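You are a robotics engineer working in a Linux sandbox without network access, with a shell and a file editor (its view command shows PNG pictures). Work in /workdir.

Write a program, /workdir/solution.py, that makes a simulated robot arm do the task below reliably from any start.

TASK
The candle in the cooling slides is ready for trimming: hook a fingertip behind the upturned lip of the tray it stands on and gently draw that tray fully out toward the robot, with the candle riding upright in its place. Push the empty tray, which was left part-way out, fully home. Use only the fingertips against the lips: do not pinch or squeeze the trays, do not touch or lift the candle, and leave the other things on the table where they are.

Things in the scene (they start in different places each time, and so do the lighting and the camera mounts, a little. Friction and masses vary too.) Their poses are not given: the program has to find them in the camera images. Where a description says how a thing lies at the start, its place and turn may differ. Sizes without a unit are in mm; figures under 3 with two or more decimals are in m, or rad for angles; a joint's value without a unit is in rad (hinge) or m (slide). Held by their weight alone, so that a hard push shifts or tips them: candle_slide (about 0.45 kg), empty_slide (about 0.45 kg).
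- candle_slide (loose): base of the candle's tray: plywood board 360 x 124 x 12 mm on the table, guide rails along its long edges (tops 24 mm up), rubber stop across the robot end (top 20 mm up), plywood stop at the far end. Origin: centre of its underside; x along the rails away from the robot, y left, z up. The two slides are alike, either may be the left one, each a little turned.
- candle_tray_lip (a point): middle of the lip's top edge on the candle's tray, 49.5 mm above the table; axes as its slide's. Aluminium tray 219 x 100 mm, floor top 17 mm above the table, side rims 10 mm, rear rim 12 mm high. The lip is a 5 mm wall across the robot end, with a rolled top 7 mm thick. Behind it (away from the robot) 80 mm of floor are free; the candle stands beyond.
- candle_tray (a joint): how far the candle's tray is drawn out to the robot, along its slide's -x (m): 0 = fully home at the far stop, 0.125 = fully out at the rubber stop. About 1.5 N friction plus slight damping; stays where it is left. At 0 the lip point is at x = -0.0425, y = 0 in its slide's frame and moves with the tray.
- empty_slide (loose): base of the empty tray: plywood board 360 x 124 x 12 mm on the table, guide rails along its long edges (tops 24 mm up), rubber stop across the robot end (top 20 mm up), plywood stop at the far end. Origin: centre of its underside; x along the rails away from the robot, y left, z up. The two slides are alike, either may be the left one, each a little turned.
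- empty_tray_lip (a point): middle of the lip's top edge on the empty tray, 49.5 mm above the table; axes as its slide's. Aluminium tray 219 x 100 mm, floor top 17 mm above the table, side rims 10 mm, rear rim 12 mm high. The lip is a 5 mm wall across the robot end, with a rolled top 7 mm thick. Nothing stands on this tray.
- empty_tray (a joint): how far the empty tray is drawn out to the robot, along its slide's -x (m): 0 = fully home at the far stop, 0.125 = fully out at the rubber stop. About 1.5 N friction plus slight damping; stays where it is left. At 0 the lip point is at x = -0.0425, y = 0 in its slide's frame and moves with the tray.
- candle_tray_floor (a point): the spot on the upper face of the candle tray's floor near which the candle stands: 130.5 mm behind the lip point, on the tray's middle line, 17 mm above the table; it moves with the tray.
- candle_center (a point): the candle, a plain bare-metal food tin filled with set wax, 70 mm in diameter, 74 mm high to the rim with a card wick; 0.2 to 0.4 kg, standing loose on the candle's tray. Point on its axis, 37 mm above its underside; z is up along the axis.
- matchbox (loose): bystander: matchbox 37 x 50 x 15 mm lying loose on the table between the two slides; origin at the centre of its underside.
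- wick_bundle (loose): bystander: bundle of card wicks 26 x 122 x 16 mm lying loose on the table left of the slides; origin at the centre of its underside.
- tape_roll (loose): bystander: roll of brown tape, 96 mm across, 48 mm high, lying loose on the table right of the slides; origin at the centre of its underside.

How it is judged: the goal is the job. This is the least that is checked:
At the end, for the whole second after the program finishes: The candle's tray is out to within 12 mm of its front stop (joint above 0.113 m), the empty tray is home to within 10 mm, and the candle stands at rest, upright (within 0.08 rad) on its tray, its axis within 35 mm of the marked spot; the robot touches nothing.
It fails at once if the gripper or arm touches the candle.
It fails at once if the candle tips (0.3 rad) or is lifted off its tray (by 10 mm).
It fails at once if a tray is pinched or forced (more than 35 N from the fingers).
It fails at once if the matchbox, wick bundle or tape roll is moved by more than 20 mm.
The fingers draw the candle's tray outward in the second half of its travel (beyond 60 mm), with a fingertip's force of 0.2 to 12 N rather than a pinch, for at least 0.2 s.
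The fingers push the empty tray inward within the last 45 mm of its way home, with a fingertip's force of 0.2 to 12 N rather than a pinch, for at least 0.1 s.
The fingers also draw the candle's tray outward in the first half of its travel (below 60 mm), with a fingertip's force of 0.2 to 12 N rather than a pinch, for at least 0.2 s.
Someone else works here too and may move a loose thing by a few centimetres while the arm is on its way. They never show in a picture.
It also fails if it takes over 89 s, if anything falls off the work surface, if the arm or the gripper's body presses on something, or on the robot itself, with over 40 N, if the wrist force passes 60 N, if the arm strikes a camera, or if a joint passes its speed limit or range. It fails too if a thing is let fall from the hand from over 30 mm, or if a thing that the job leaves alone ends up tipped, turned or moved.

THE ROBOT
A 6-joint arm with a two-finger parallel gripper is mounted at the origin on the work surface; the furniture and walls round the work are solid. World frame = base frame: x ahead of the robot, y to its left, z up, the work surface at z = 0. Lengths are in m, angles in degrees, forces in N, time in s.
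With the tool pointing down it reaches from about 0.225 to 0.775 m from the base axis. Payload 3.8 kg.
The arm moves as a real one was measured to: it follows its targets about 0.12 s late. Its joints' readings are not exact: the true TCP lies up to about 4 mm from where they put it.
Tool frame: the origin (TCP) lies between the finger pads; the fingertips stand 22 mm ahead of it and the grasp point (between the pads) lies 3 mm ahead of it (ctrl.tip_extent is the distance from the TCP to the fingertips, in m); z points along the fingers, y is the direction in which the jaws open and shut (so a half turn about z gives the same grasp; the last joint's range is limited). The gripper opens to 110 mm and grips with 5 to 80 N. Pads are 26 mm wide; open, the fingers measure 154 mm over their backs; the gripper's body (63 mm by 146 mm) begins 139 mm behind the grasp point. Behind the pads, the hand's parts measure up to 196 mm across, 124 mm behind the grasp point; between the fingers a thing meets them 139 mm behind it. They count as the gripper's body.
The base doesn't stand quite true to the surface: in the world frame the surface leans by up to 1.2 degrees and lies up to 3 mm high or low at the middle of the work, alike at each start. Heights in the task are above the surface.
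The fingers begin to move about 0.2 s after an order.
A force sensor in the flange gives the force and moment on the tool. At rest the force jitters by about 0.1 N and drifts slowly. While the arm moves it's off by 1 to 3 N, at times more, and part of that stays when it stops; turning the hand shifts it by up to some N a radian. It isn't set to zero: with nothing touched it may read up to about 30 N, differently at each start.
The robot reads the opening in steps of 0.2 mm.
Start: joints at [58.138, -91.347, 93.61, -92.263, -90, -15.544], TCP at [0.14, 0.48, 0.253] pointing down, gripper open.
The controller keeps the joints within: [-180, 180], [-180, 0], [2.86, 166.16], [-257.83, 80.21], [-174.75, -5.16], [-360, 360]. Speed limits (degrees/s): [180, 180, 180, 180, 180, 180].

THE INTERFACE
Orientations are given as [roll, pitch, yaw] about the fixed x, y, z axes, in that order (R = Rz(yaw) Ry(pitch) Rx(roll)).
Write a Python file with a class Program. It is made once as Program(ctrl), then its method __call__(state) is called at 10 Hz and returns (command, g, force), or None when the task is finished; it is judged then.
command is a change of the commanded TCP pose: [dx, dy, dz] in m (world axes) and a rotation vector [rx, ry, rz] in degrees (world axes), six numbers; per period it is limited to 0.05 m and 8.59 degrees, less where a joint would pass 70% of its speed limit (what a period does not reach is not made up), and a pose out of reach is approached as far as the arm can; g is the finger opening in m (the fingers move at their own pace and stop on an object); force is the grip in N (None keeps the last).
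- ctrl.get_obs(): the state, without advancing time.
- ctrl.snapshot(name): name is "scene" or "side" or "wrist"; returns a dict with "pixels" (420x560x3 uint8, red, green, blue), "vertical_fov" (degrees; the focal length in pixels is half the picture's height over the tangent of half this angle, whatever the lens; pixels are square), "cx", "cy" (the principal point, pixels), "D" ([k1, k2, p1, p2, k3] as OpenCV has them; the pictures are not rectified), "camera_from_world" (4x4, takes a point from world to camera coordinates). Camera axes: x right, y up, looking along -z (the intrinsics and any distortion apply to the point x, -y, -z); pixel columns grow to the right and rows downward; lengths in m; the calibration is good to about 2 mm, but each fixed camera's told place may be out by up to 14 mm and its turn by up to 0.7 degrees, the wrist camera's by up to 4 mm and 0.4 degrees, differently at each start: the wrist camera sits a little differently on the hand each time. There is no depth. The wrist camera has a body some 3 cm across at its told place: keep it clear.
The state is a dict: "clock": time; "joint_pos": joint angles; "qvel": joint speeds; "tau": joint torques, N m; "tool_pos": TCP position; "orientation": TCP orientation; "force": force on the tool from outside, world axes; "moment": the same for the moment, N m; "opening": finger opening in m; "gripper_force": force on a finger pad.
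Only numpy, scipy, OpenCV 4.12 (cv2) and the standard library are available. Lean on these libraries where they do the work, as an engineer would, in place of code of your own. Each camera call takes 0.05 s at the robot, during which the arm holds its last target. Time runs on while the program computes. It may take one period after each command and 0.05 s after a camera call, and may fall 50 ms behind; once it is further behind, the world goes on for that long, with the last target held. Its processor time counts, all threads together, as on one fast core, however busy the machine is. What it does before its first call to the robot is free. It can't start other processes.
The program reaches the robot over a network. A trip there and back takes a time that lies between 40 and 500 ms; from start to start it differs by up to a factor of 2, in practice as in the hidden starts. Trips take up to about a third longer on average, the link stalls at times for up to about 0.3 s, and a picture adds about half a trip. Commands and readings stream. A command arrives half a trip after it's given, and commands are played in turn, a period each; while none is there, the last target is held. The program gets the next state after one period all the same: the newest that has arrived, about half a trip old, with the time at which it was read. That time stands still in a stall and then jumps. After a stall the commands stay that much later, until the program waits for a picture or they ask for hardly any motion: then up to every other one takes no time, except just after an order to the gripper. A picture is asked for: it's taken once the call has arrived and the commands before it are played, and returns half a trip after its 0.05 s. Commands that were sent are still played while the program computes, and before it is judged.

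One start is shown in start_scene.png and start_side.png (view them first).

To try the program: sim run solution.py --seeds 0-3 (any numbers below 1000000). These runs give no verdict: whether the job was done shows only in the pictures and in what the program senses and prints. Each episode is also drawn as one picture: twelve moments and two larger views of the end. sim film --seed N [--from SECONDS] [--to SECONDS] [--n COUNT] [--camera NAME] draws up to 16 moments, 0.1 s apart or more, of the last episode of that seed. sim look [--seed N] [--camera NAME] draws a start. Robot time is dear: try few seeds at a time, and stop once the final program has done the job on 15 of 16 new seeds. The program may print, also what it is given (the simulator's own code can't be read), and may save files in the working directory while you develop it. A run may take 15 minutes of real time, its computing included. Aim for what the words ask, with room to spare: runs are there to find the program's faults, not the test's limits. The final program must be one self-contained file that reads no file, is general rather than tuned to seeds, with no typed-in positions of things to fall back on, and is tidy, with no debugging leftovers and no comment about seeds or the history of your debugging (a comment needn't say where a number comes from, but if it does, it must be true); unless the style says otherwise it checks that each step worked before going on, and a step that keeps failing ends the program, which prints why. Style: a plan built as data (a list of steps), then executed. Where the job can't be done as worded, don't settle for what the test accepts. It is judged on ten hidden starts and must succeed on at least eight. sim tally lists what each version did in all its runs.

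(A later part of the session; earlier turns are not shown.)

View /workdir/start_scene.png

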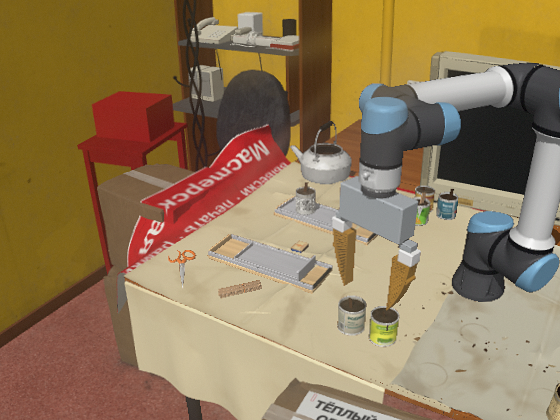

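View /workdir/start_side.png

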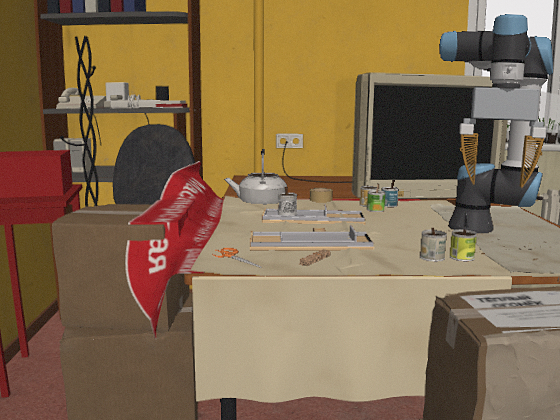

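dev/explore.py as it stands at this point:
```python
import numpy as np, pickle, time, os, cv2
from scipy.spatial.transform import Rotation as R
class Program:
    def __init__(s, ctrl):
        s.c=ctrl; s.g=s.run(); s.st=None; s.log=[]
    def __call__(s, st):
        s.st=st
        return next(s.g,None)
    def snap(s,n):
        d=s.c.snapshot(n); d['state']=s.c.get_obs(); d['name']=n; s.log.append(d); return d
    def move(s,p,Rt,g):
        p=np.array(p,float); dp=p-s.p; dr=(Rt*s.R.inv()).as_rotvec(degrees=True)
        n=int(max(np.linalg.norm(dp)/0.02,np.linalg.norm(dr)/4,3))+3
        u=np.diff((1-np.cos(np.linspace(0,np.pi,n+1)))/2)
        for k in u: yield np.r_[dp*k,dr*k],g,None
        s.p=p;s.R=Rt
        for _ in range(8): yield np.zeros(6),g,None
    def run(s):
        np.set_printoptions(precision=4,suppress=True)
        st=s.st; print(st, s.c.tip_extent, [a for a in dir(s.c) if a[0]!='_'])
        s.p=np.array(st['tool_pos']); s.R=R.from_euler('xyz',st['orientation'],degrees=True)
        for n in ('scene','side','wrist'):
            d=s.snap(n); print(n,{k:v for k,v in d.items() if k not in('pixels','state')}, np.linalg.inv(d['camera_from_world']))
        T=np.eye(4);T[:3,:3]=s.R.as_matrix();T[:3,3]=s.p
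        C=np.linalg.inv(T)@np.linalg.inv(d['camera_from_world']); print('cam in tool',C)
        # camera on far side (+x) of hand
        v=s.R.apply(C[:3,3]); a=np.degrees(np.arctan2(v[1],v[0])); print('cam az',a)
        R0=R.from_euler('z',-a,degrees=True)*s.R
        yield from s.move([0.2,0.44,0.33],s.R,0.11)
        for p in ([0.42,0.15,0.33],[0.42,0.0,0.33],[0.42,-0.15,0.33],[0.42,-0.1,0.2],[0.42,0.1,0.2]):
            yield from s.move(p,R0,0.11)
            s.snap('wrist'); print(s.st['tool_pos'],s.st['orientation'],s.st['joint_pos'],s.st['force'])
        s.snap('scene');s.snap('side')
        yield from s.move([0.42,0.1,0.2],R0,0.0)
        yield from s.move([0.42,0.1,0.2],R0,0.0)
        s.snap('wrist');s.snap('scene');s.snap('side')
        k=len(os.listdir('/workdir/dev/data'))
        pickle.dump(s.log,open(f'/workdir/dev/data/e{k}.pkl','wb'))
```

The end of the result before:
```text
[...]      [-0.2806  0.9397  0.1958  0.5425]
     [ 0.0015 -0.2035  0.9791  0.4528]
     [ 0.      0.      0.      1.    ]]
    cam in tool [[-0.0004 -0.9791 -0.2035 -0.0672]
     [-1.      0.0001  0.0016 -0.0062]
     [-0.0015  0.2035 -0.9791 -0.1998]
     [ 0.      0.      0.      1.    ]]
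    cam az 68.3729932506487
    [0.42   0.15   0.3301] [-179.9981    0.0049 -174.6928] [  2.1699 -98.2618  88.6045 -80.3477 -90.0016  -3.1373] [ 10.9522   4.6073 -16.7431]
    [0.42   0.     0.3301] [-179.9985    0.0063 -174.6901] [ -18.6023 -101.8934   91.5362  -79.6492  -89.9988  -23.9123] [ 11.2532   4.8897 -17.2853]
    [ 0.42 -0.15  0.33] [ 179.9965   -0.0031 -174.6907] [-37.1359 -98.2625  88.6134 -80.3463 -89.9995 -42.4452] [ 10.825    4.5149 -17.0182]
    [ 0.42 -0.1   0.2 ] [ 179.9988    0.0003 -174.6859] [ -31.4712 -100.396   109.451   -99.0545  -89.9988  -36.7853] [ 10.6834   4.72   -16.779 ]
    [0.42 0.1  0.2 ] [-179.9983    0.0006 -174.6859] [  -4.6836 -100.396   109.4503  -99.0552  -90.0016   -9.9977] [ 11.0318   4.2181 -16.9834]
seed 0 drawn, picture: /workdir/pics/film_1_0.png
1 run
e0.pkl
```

```bash
cd /workdir; cat > dev/show.py <<'E'
import pickle,sys,cv2,numpy as np
L=pickle.load(open(sys.argv[1],'rb'))
idx=[int(a) for a in sys.argv[2].split(',')]; sc=float(sys.argv[3]); cols=int(sys.argv[4])
im=[cv2.resize(L[i]['pixels'][...,::-1],None,fx=sc,fy=sc,interpolation=cv2.INTER_CUBIC) for i in idx]
while len(im)%cols: im.append(im[0]*0)
cv2.imwrite('dev/v.png',np.vstack([np.hstack(im[i:i+cols]) for i in range(0,len(im),cols)]))
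E
python3 dev/show.py dev/data/e0.pkl 3,4,5,6,7,8,10,11,12 1 3
```

View /workdir/dev/v.png

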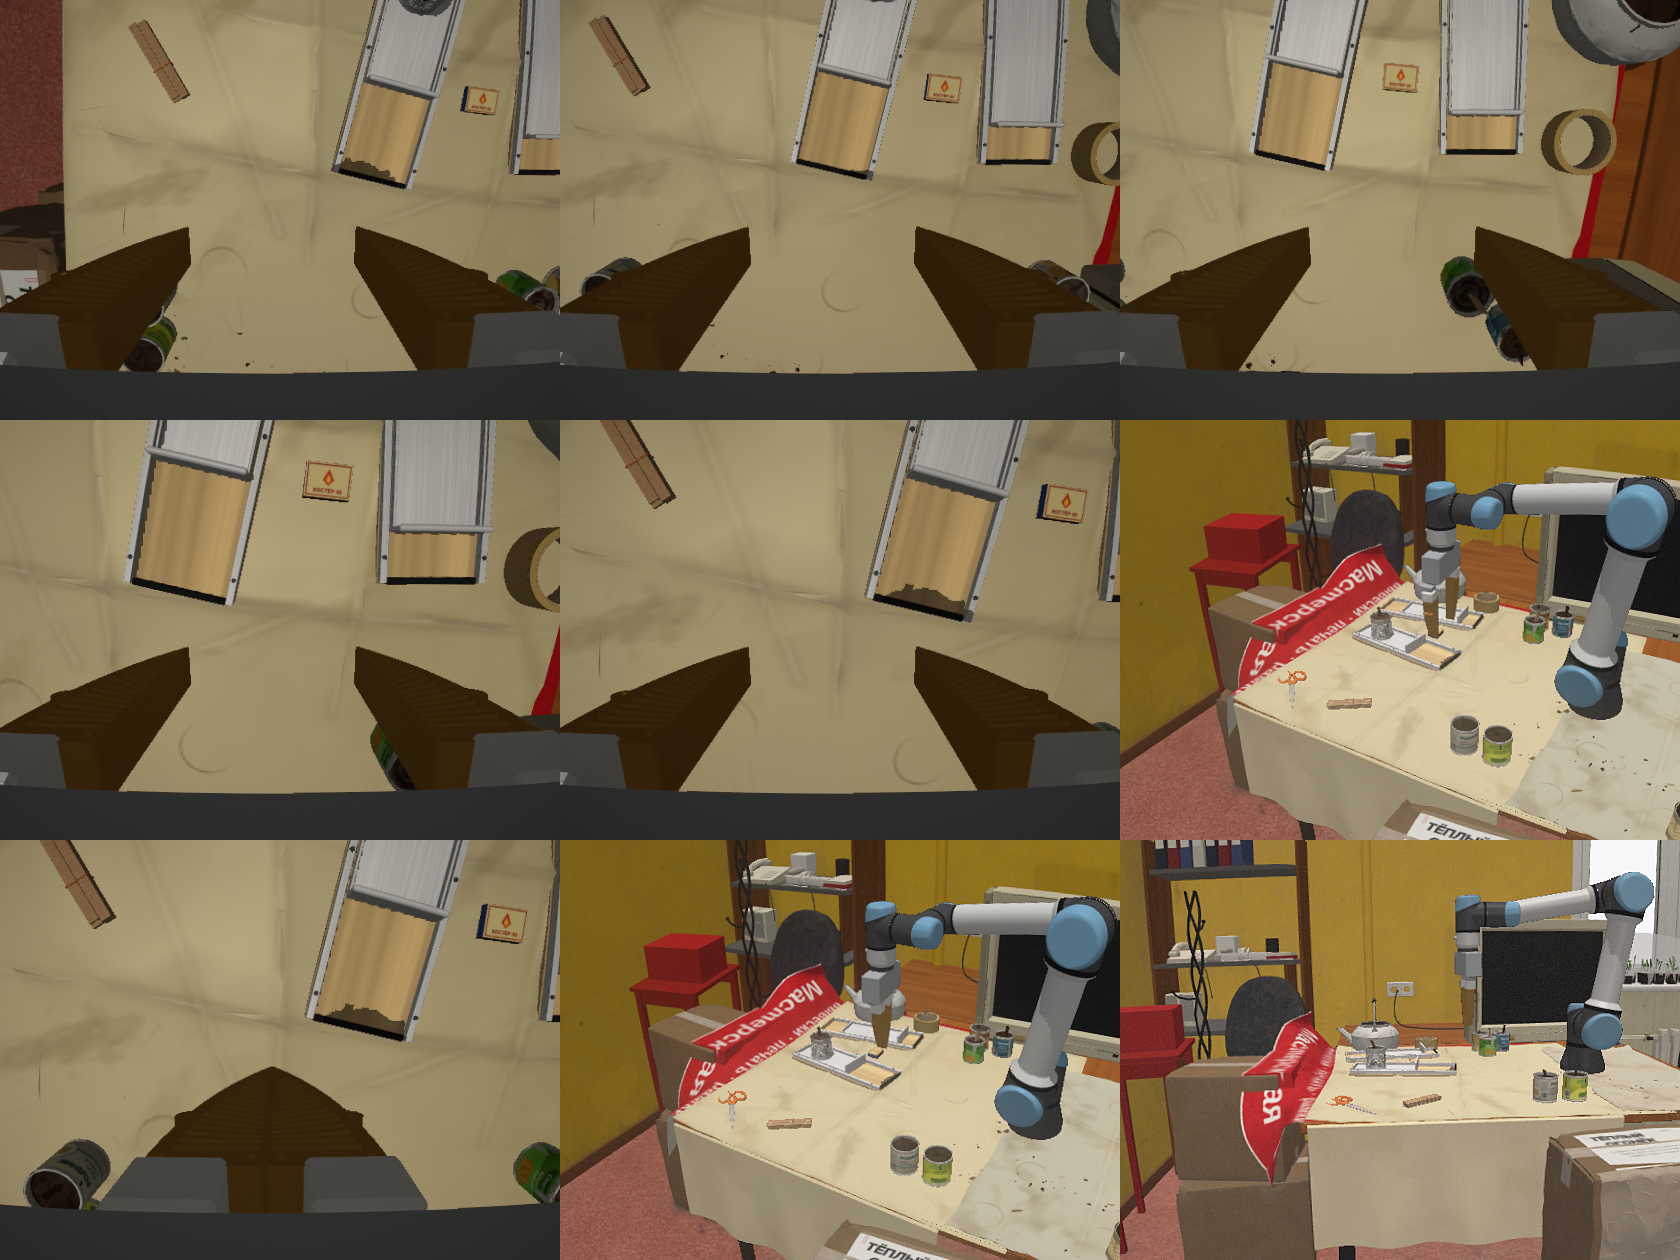

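```bash
cd /workdir; python3 dev/show.py dev/data/e0.pkl 6 3 1; for s in $(seq 1 16); do sim look --seed $s --camera scene >/dev/null; done; ls pics; python3 - <<'E'
import cv2,numpy as np
im=[cv2.resize(cv2.imread(f'pics/look_{i}.png')[130:360,130:470],None,fx=1.4,fy=1.4,interpolation=cv2.INTER_CUBIC) for i in range(5,21)]
cv2.imwrite('dev/v2.png',np.vstack([np.hstack(im[i:i+4]) for i in range(0,16,4)]))
E
```

View /workdir/dev/v.png

View /workdir/dev/v2.png

```text
film_1_0.png
look_1.png
look_10.png
look_11.png
look_12.png
look_13.png
look_14.png
look_15.png
look_16.png
look_17.png
look_18.png
look_19.png
look_2.png
look_20.png
look_3.png
look_4.png
look_5.png
look_6.png
look_7.png
look_8.png
look_9.png
```

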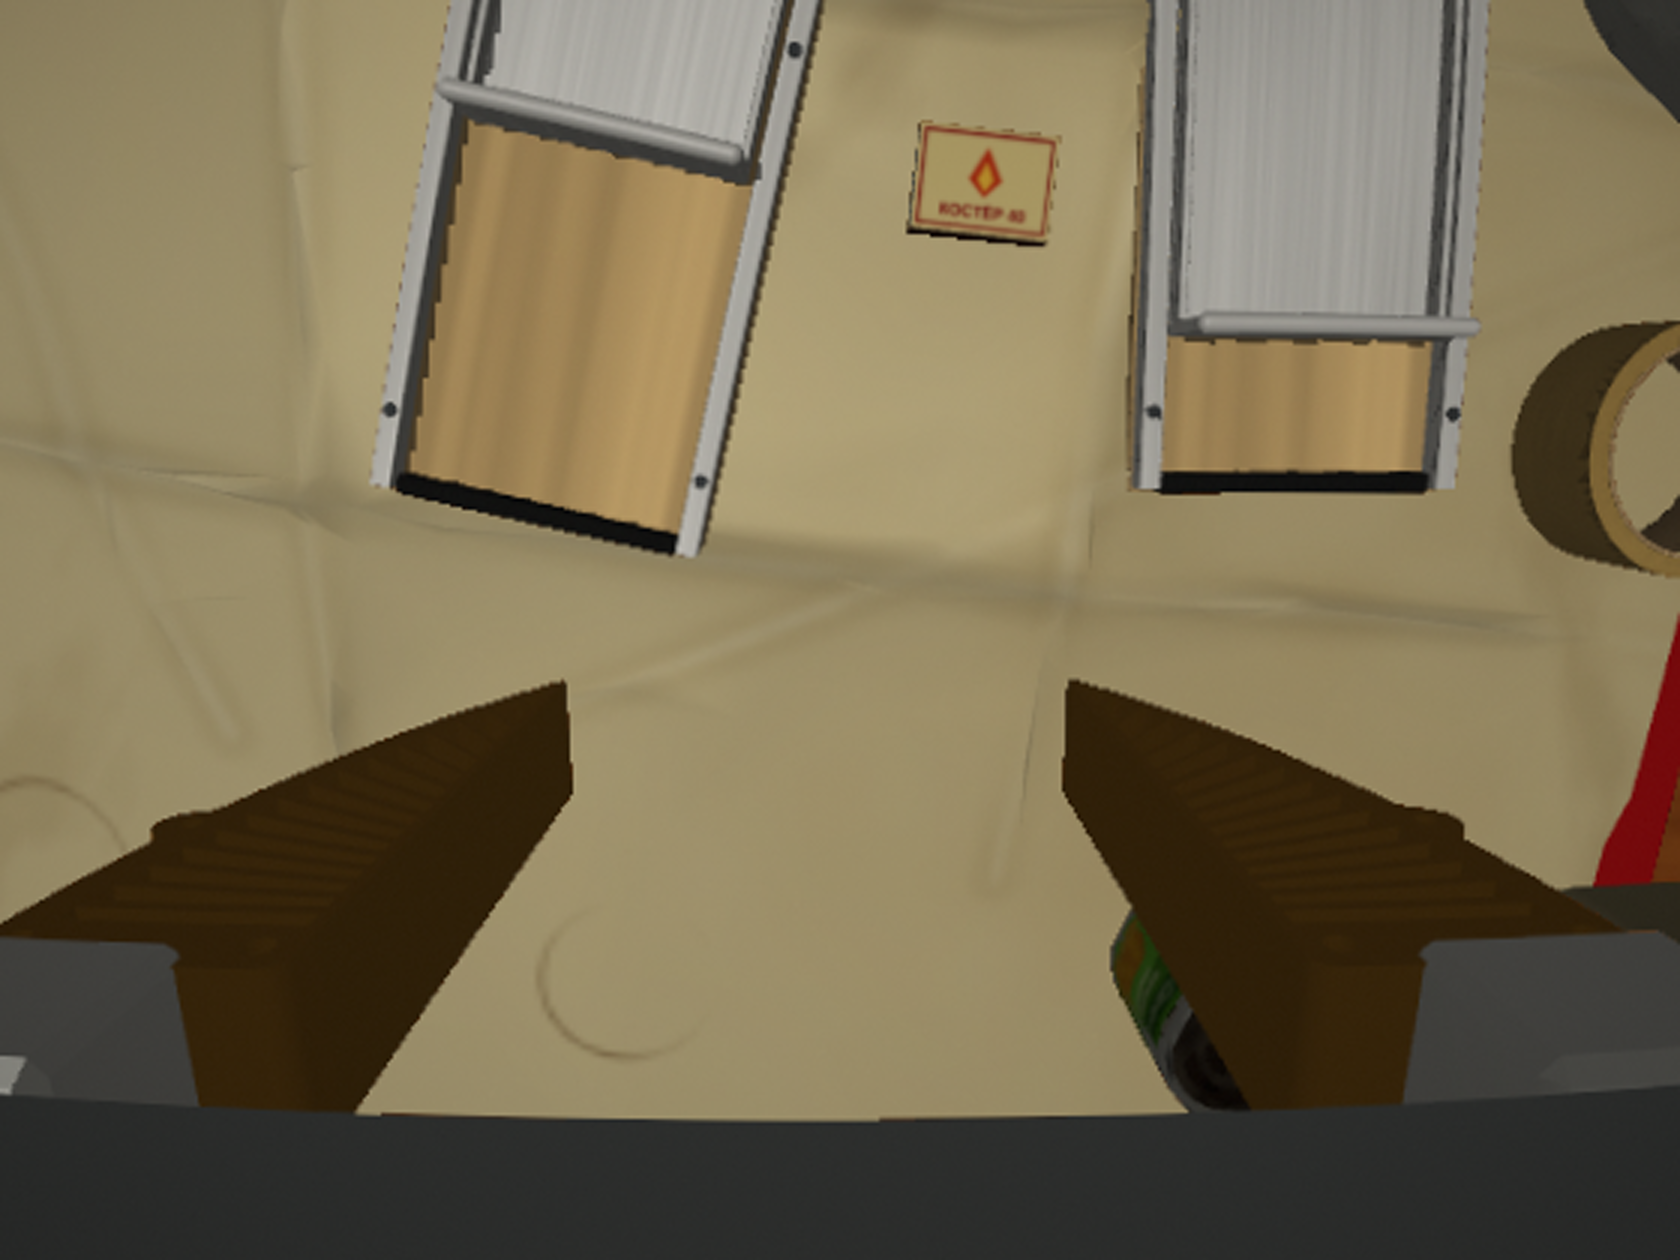

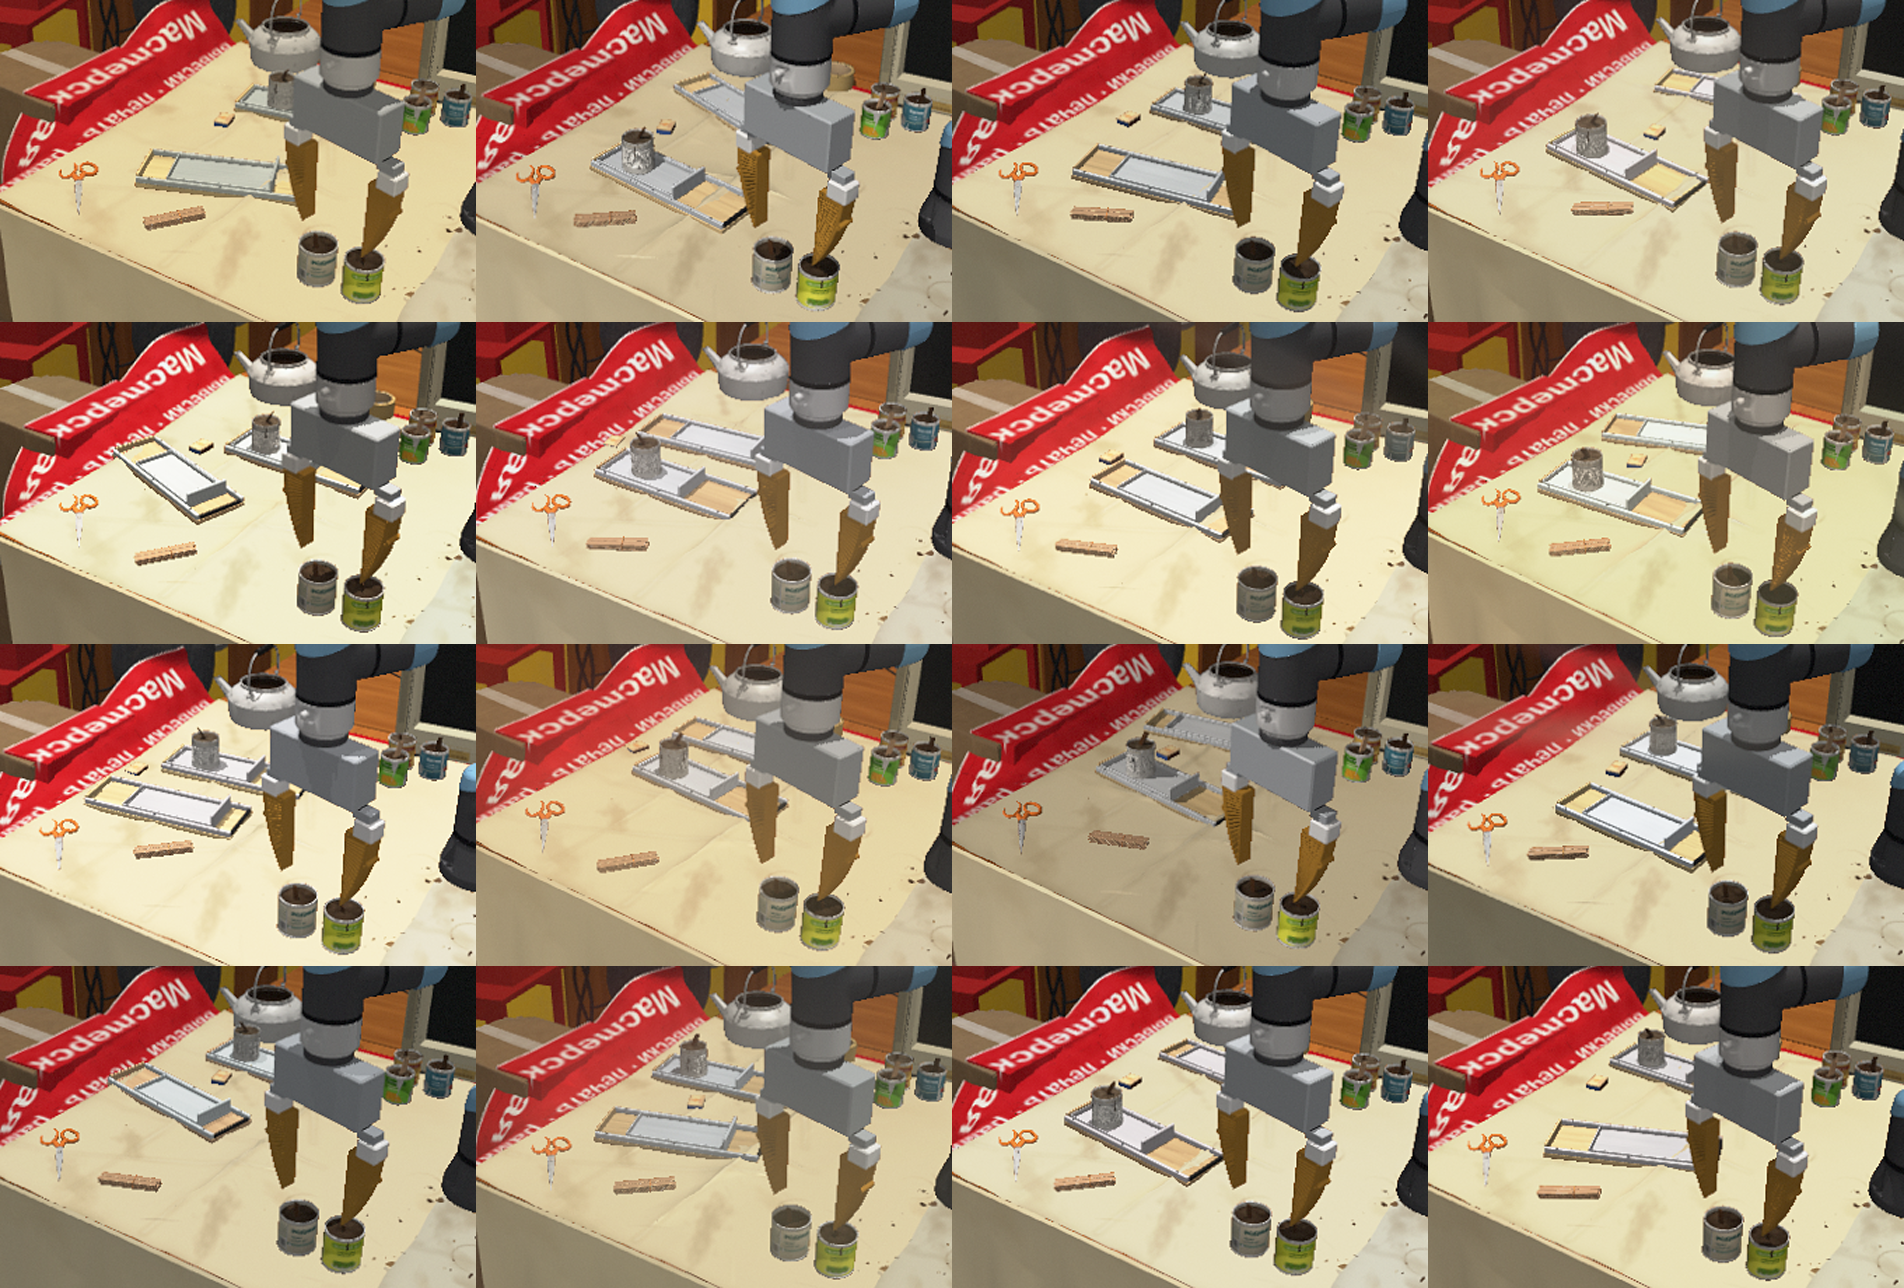

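```bash
cd /workdir; python3 - <<'E'
s=open('dev/explore.py').read()
s=s[:s.index('    def run(s)')]+'''    def run(s):
        st=s.st
        s.p=np.array(st['tool_pos']); s.R=R.from_euler('xyz',st['orientation'],degrees=True)
        E=lambda *a:R.from_euler('xyz',a,degrees=True)
        yield from s.move([0.44,-0.04,0.47],E(0,-12,0)*E(180,0,180),0.11)
        s.snap('wrist')
        for p in ([0.6,0.1,0.17],[0.6,-0.17,0.17]):
            yield from s.move(p,E(180,0,-90),0.05)
            s.snap('wrist')
        k=len(os.listdir('/workdir/dev/data'))
        pickle.dump(s.log,open(f'/workdir/dev/data/e{k}.pkl','wb'))
'''
open('dev/explore2.py','w').write(s)
E
sim run dev/explore2.py --seeds 1,5,8,11 || true; ls dev/data
```

```text
seed 1: ran (13.07 s)
  peaks (forces smoothed over 0.04 s; joint_speed as a share of its limit): {'wrist_N': 1.82, 'joint_speed': 0.27}
seed 5: ran (12.82 s)
  peaks (forces smoothed over 0.04 s; joint_speed as a share of its limit): {'wrist_N': 2.4, 'joint_speed': 0.27}
seed 8: ran (12.8 s)
  peaks (forces smoothed over 0.04 s; joint_speed as a share of its limit): {'wrist_N': 2.56, 'joint_speed': 0.27}
seed 11: ran (12.64 s)
  peaks (forces smoothed over 0.04 s; joint_speed as a share of its limit): {'wrist_N': 0.84, 'joint_speed': 0.27}
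seed 1 drawn, picture: /workdir/pics/film_5_1.png
seed 5 drawn, picture: /workdir/pics/film_5_5.png
seed 8 drawn, picture: /workdir/pics/film_5_8.png
seed 11 drawn, picture: /workdir/pics/film_5_11.png
4 run
e0.pkl
e1.pkl
e2.pkl
e3.pkl
e4.pkl
```

```bash
cd /workdir; python3 - <<'E'
import pickle,cv2,numpy as np
cv2.imwrite('dev/v.png',np.vstack([np.hstack([d['pixels'][...,::-1] for d in pickle.load(open(f'dev/data/e{k}.pkl','rb'))]) for k in range(1,5)]))
for k in range(1,5):
    d=pickle.load(open(f'dev/data/e{k}.pkl','rb'))[1]
    from scipy.spatial.transform import Rotation as R
    st=d['state'];T=np.eye(4);T[:3,:3]=R.from_euler('xyz',st['orientation'],degrees=True).as_matrix();T[:3,3]=st['tool_pos']
    print(d['vertical_fov'],d['cx'],d['cy'],d['D'],st['opening'],st['gripper_force']);print((np.linalg.inv(T)@np.linalg.inv(d['camera_from_world']))[:3].round(4))
E
```

View /workdir/dev/v.png

```text
62.45347615082082 279.8878778808294 210.02600980674055 [-0.07870759  0.          0.          0.          0.        ] 0.04997 0.0
[[-4.000e-04 -9.791e-01 -2.036e-01 -6.710e-02]
 [-1.000e+00  1.000e-04  1.500e-03 -6.300e-03]
 [-1.500e-03  2.036e-01 -9.791e-01 -1.997e-01]]
62.45347615082082 279.8878778808294 210.02600980674055 [-0.07870759  0.          0.          0.          0.        ] 0.04997 0.0
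[[-4.000e-04 -9.791e-01 -2.036e-01 -6.710e-02]
 [-1.000e+00  1.000e-04  1.500e-03 -6.200e-03]
 [-1.500e-03  2.036e-01 -9.791e-01 -1.997e-01]]
62.45347615082082 279.8878778808294 210.02600980674055 [-0.07870759  0.          0.          0.          0.        ] 0.04997 0.0
[[-4.000e-04 -9.791e-01 -2.035e-01 -6.710e-02]
 [-1.000e+00  1.000e-04  1.600e-03 -6.300e-03]
 [-1.600e-03  2.035e-01 -9.791e-01 -1.998e-01]]
62.45347615082082 279.8878778808294 210.02600980674055 [-0.07870759  0.          0.          0.          0.        ] 0.04997 0.0
[[-4.000e-04 -9.791e-01 -2.035e-01 -6.720e-02]
 [-1.000e+00  1.000e-04  1.500e-03 -6.200e-03]
 [-1.500e-03  2.035e-01 -9.791e-01 -1.997e-01]]
```

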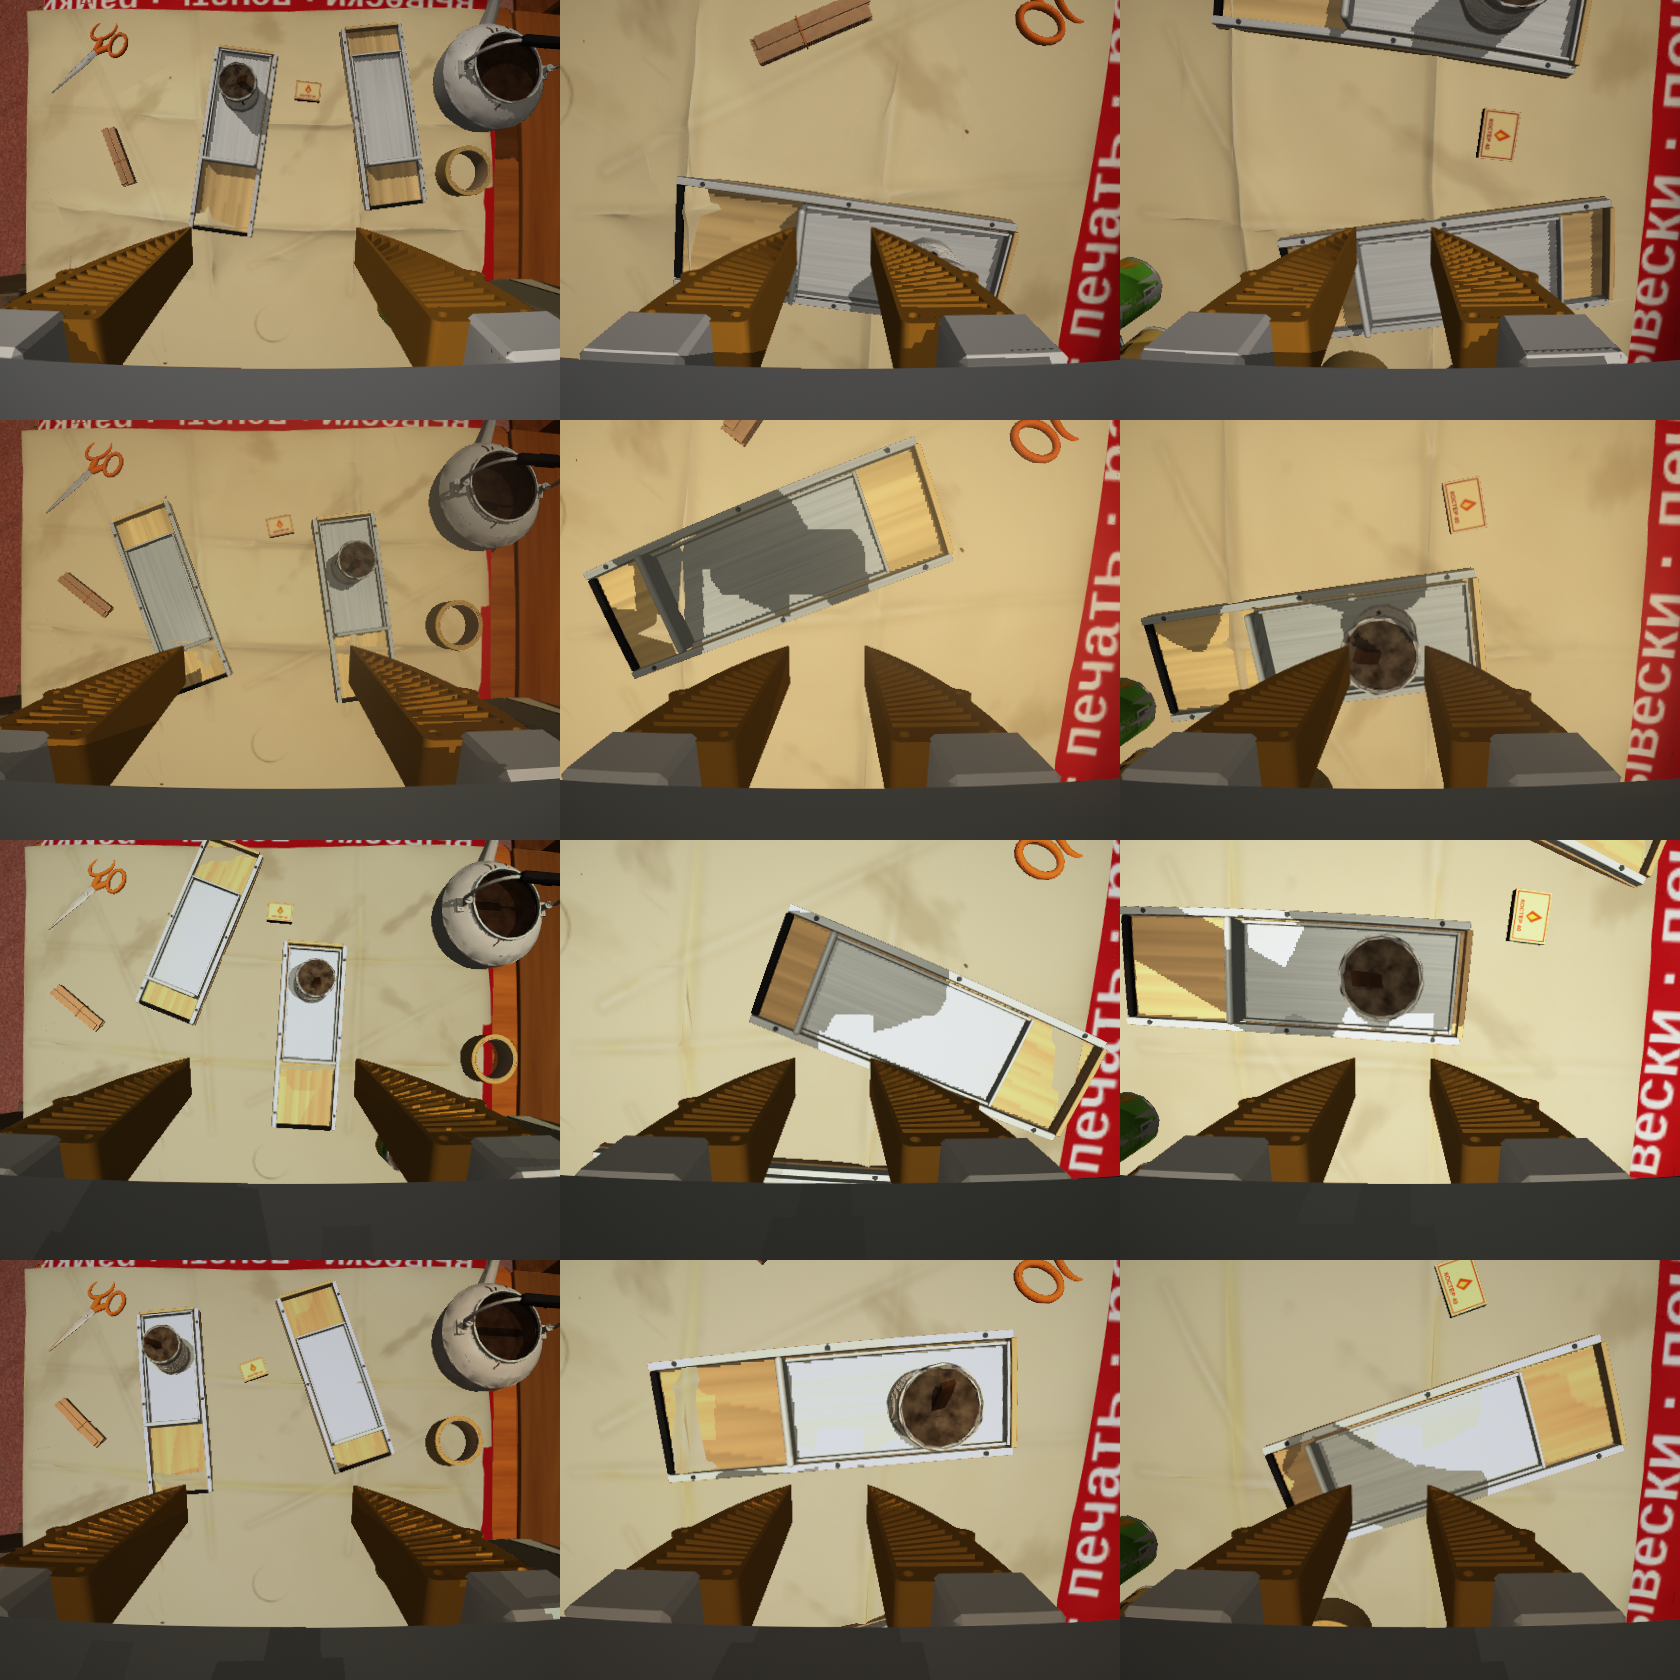

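```bash
cd /workdir; python3 - <<'E'
import pickle,cv2,numpy as np
def ch(p):
    p=p.astype(np.float32); w=np.log((p[...,0]+p[...,1])/2+4)-np.log(p[...,2]+4)
    return np.clip((w+0.2)*230,0,255).astype(np.uint8)
cv2.imwrite('dev/v.png',np.vstack([np.hstack([ch(d['pixels']) for d in pickle.load(open(f'dev/data/e{k}.pkl','rb'))]) for k in range(1,5)]))
a=[pickle.load(open(f'dev/data/e{k}.pkl','rb'))[i]['pixels'][r0:r0+190,c0:c0+420,::-1] for k,i,r0,c0 in((4,1,50,60),(3,2,40,0),(2,1,80,0))]
cv2.imwrite('dev/v2.png',cv2.resize(np.vstack(a),None,fx=3.5,fy=3.5,interpolation=cv2.INTER_CUBIC))
E
```

View /workdir/dev/v.png

View /workdir/dev/v2.png

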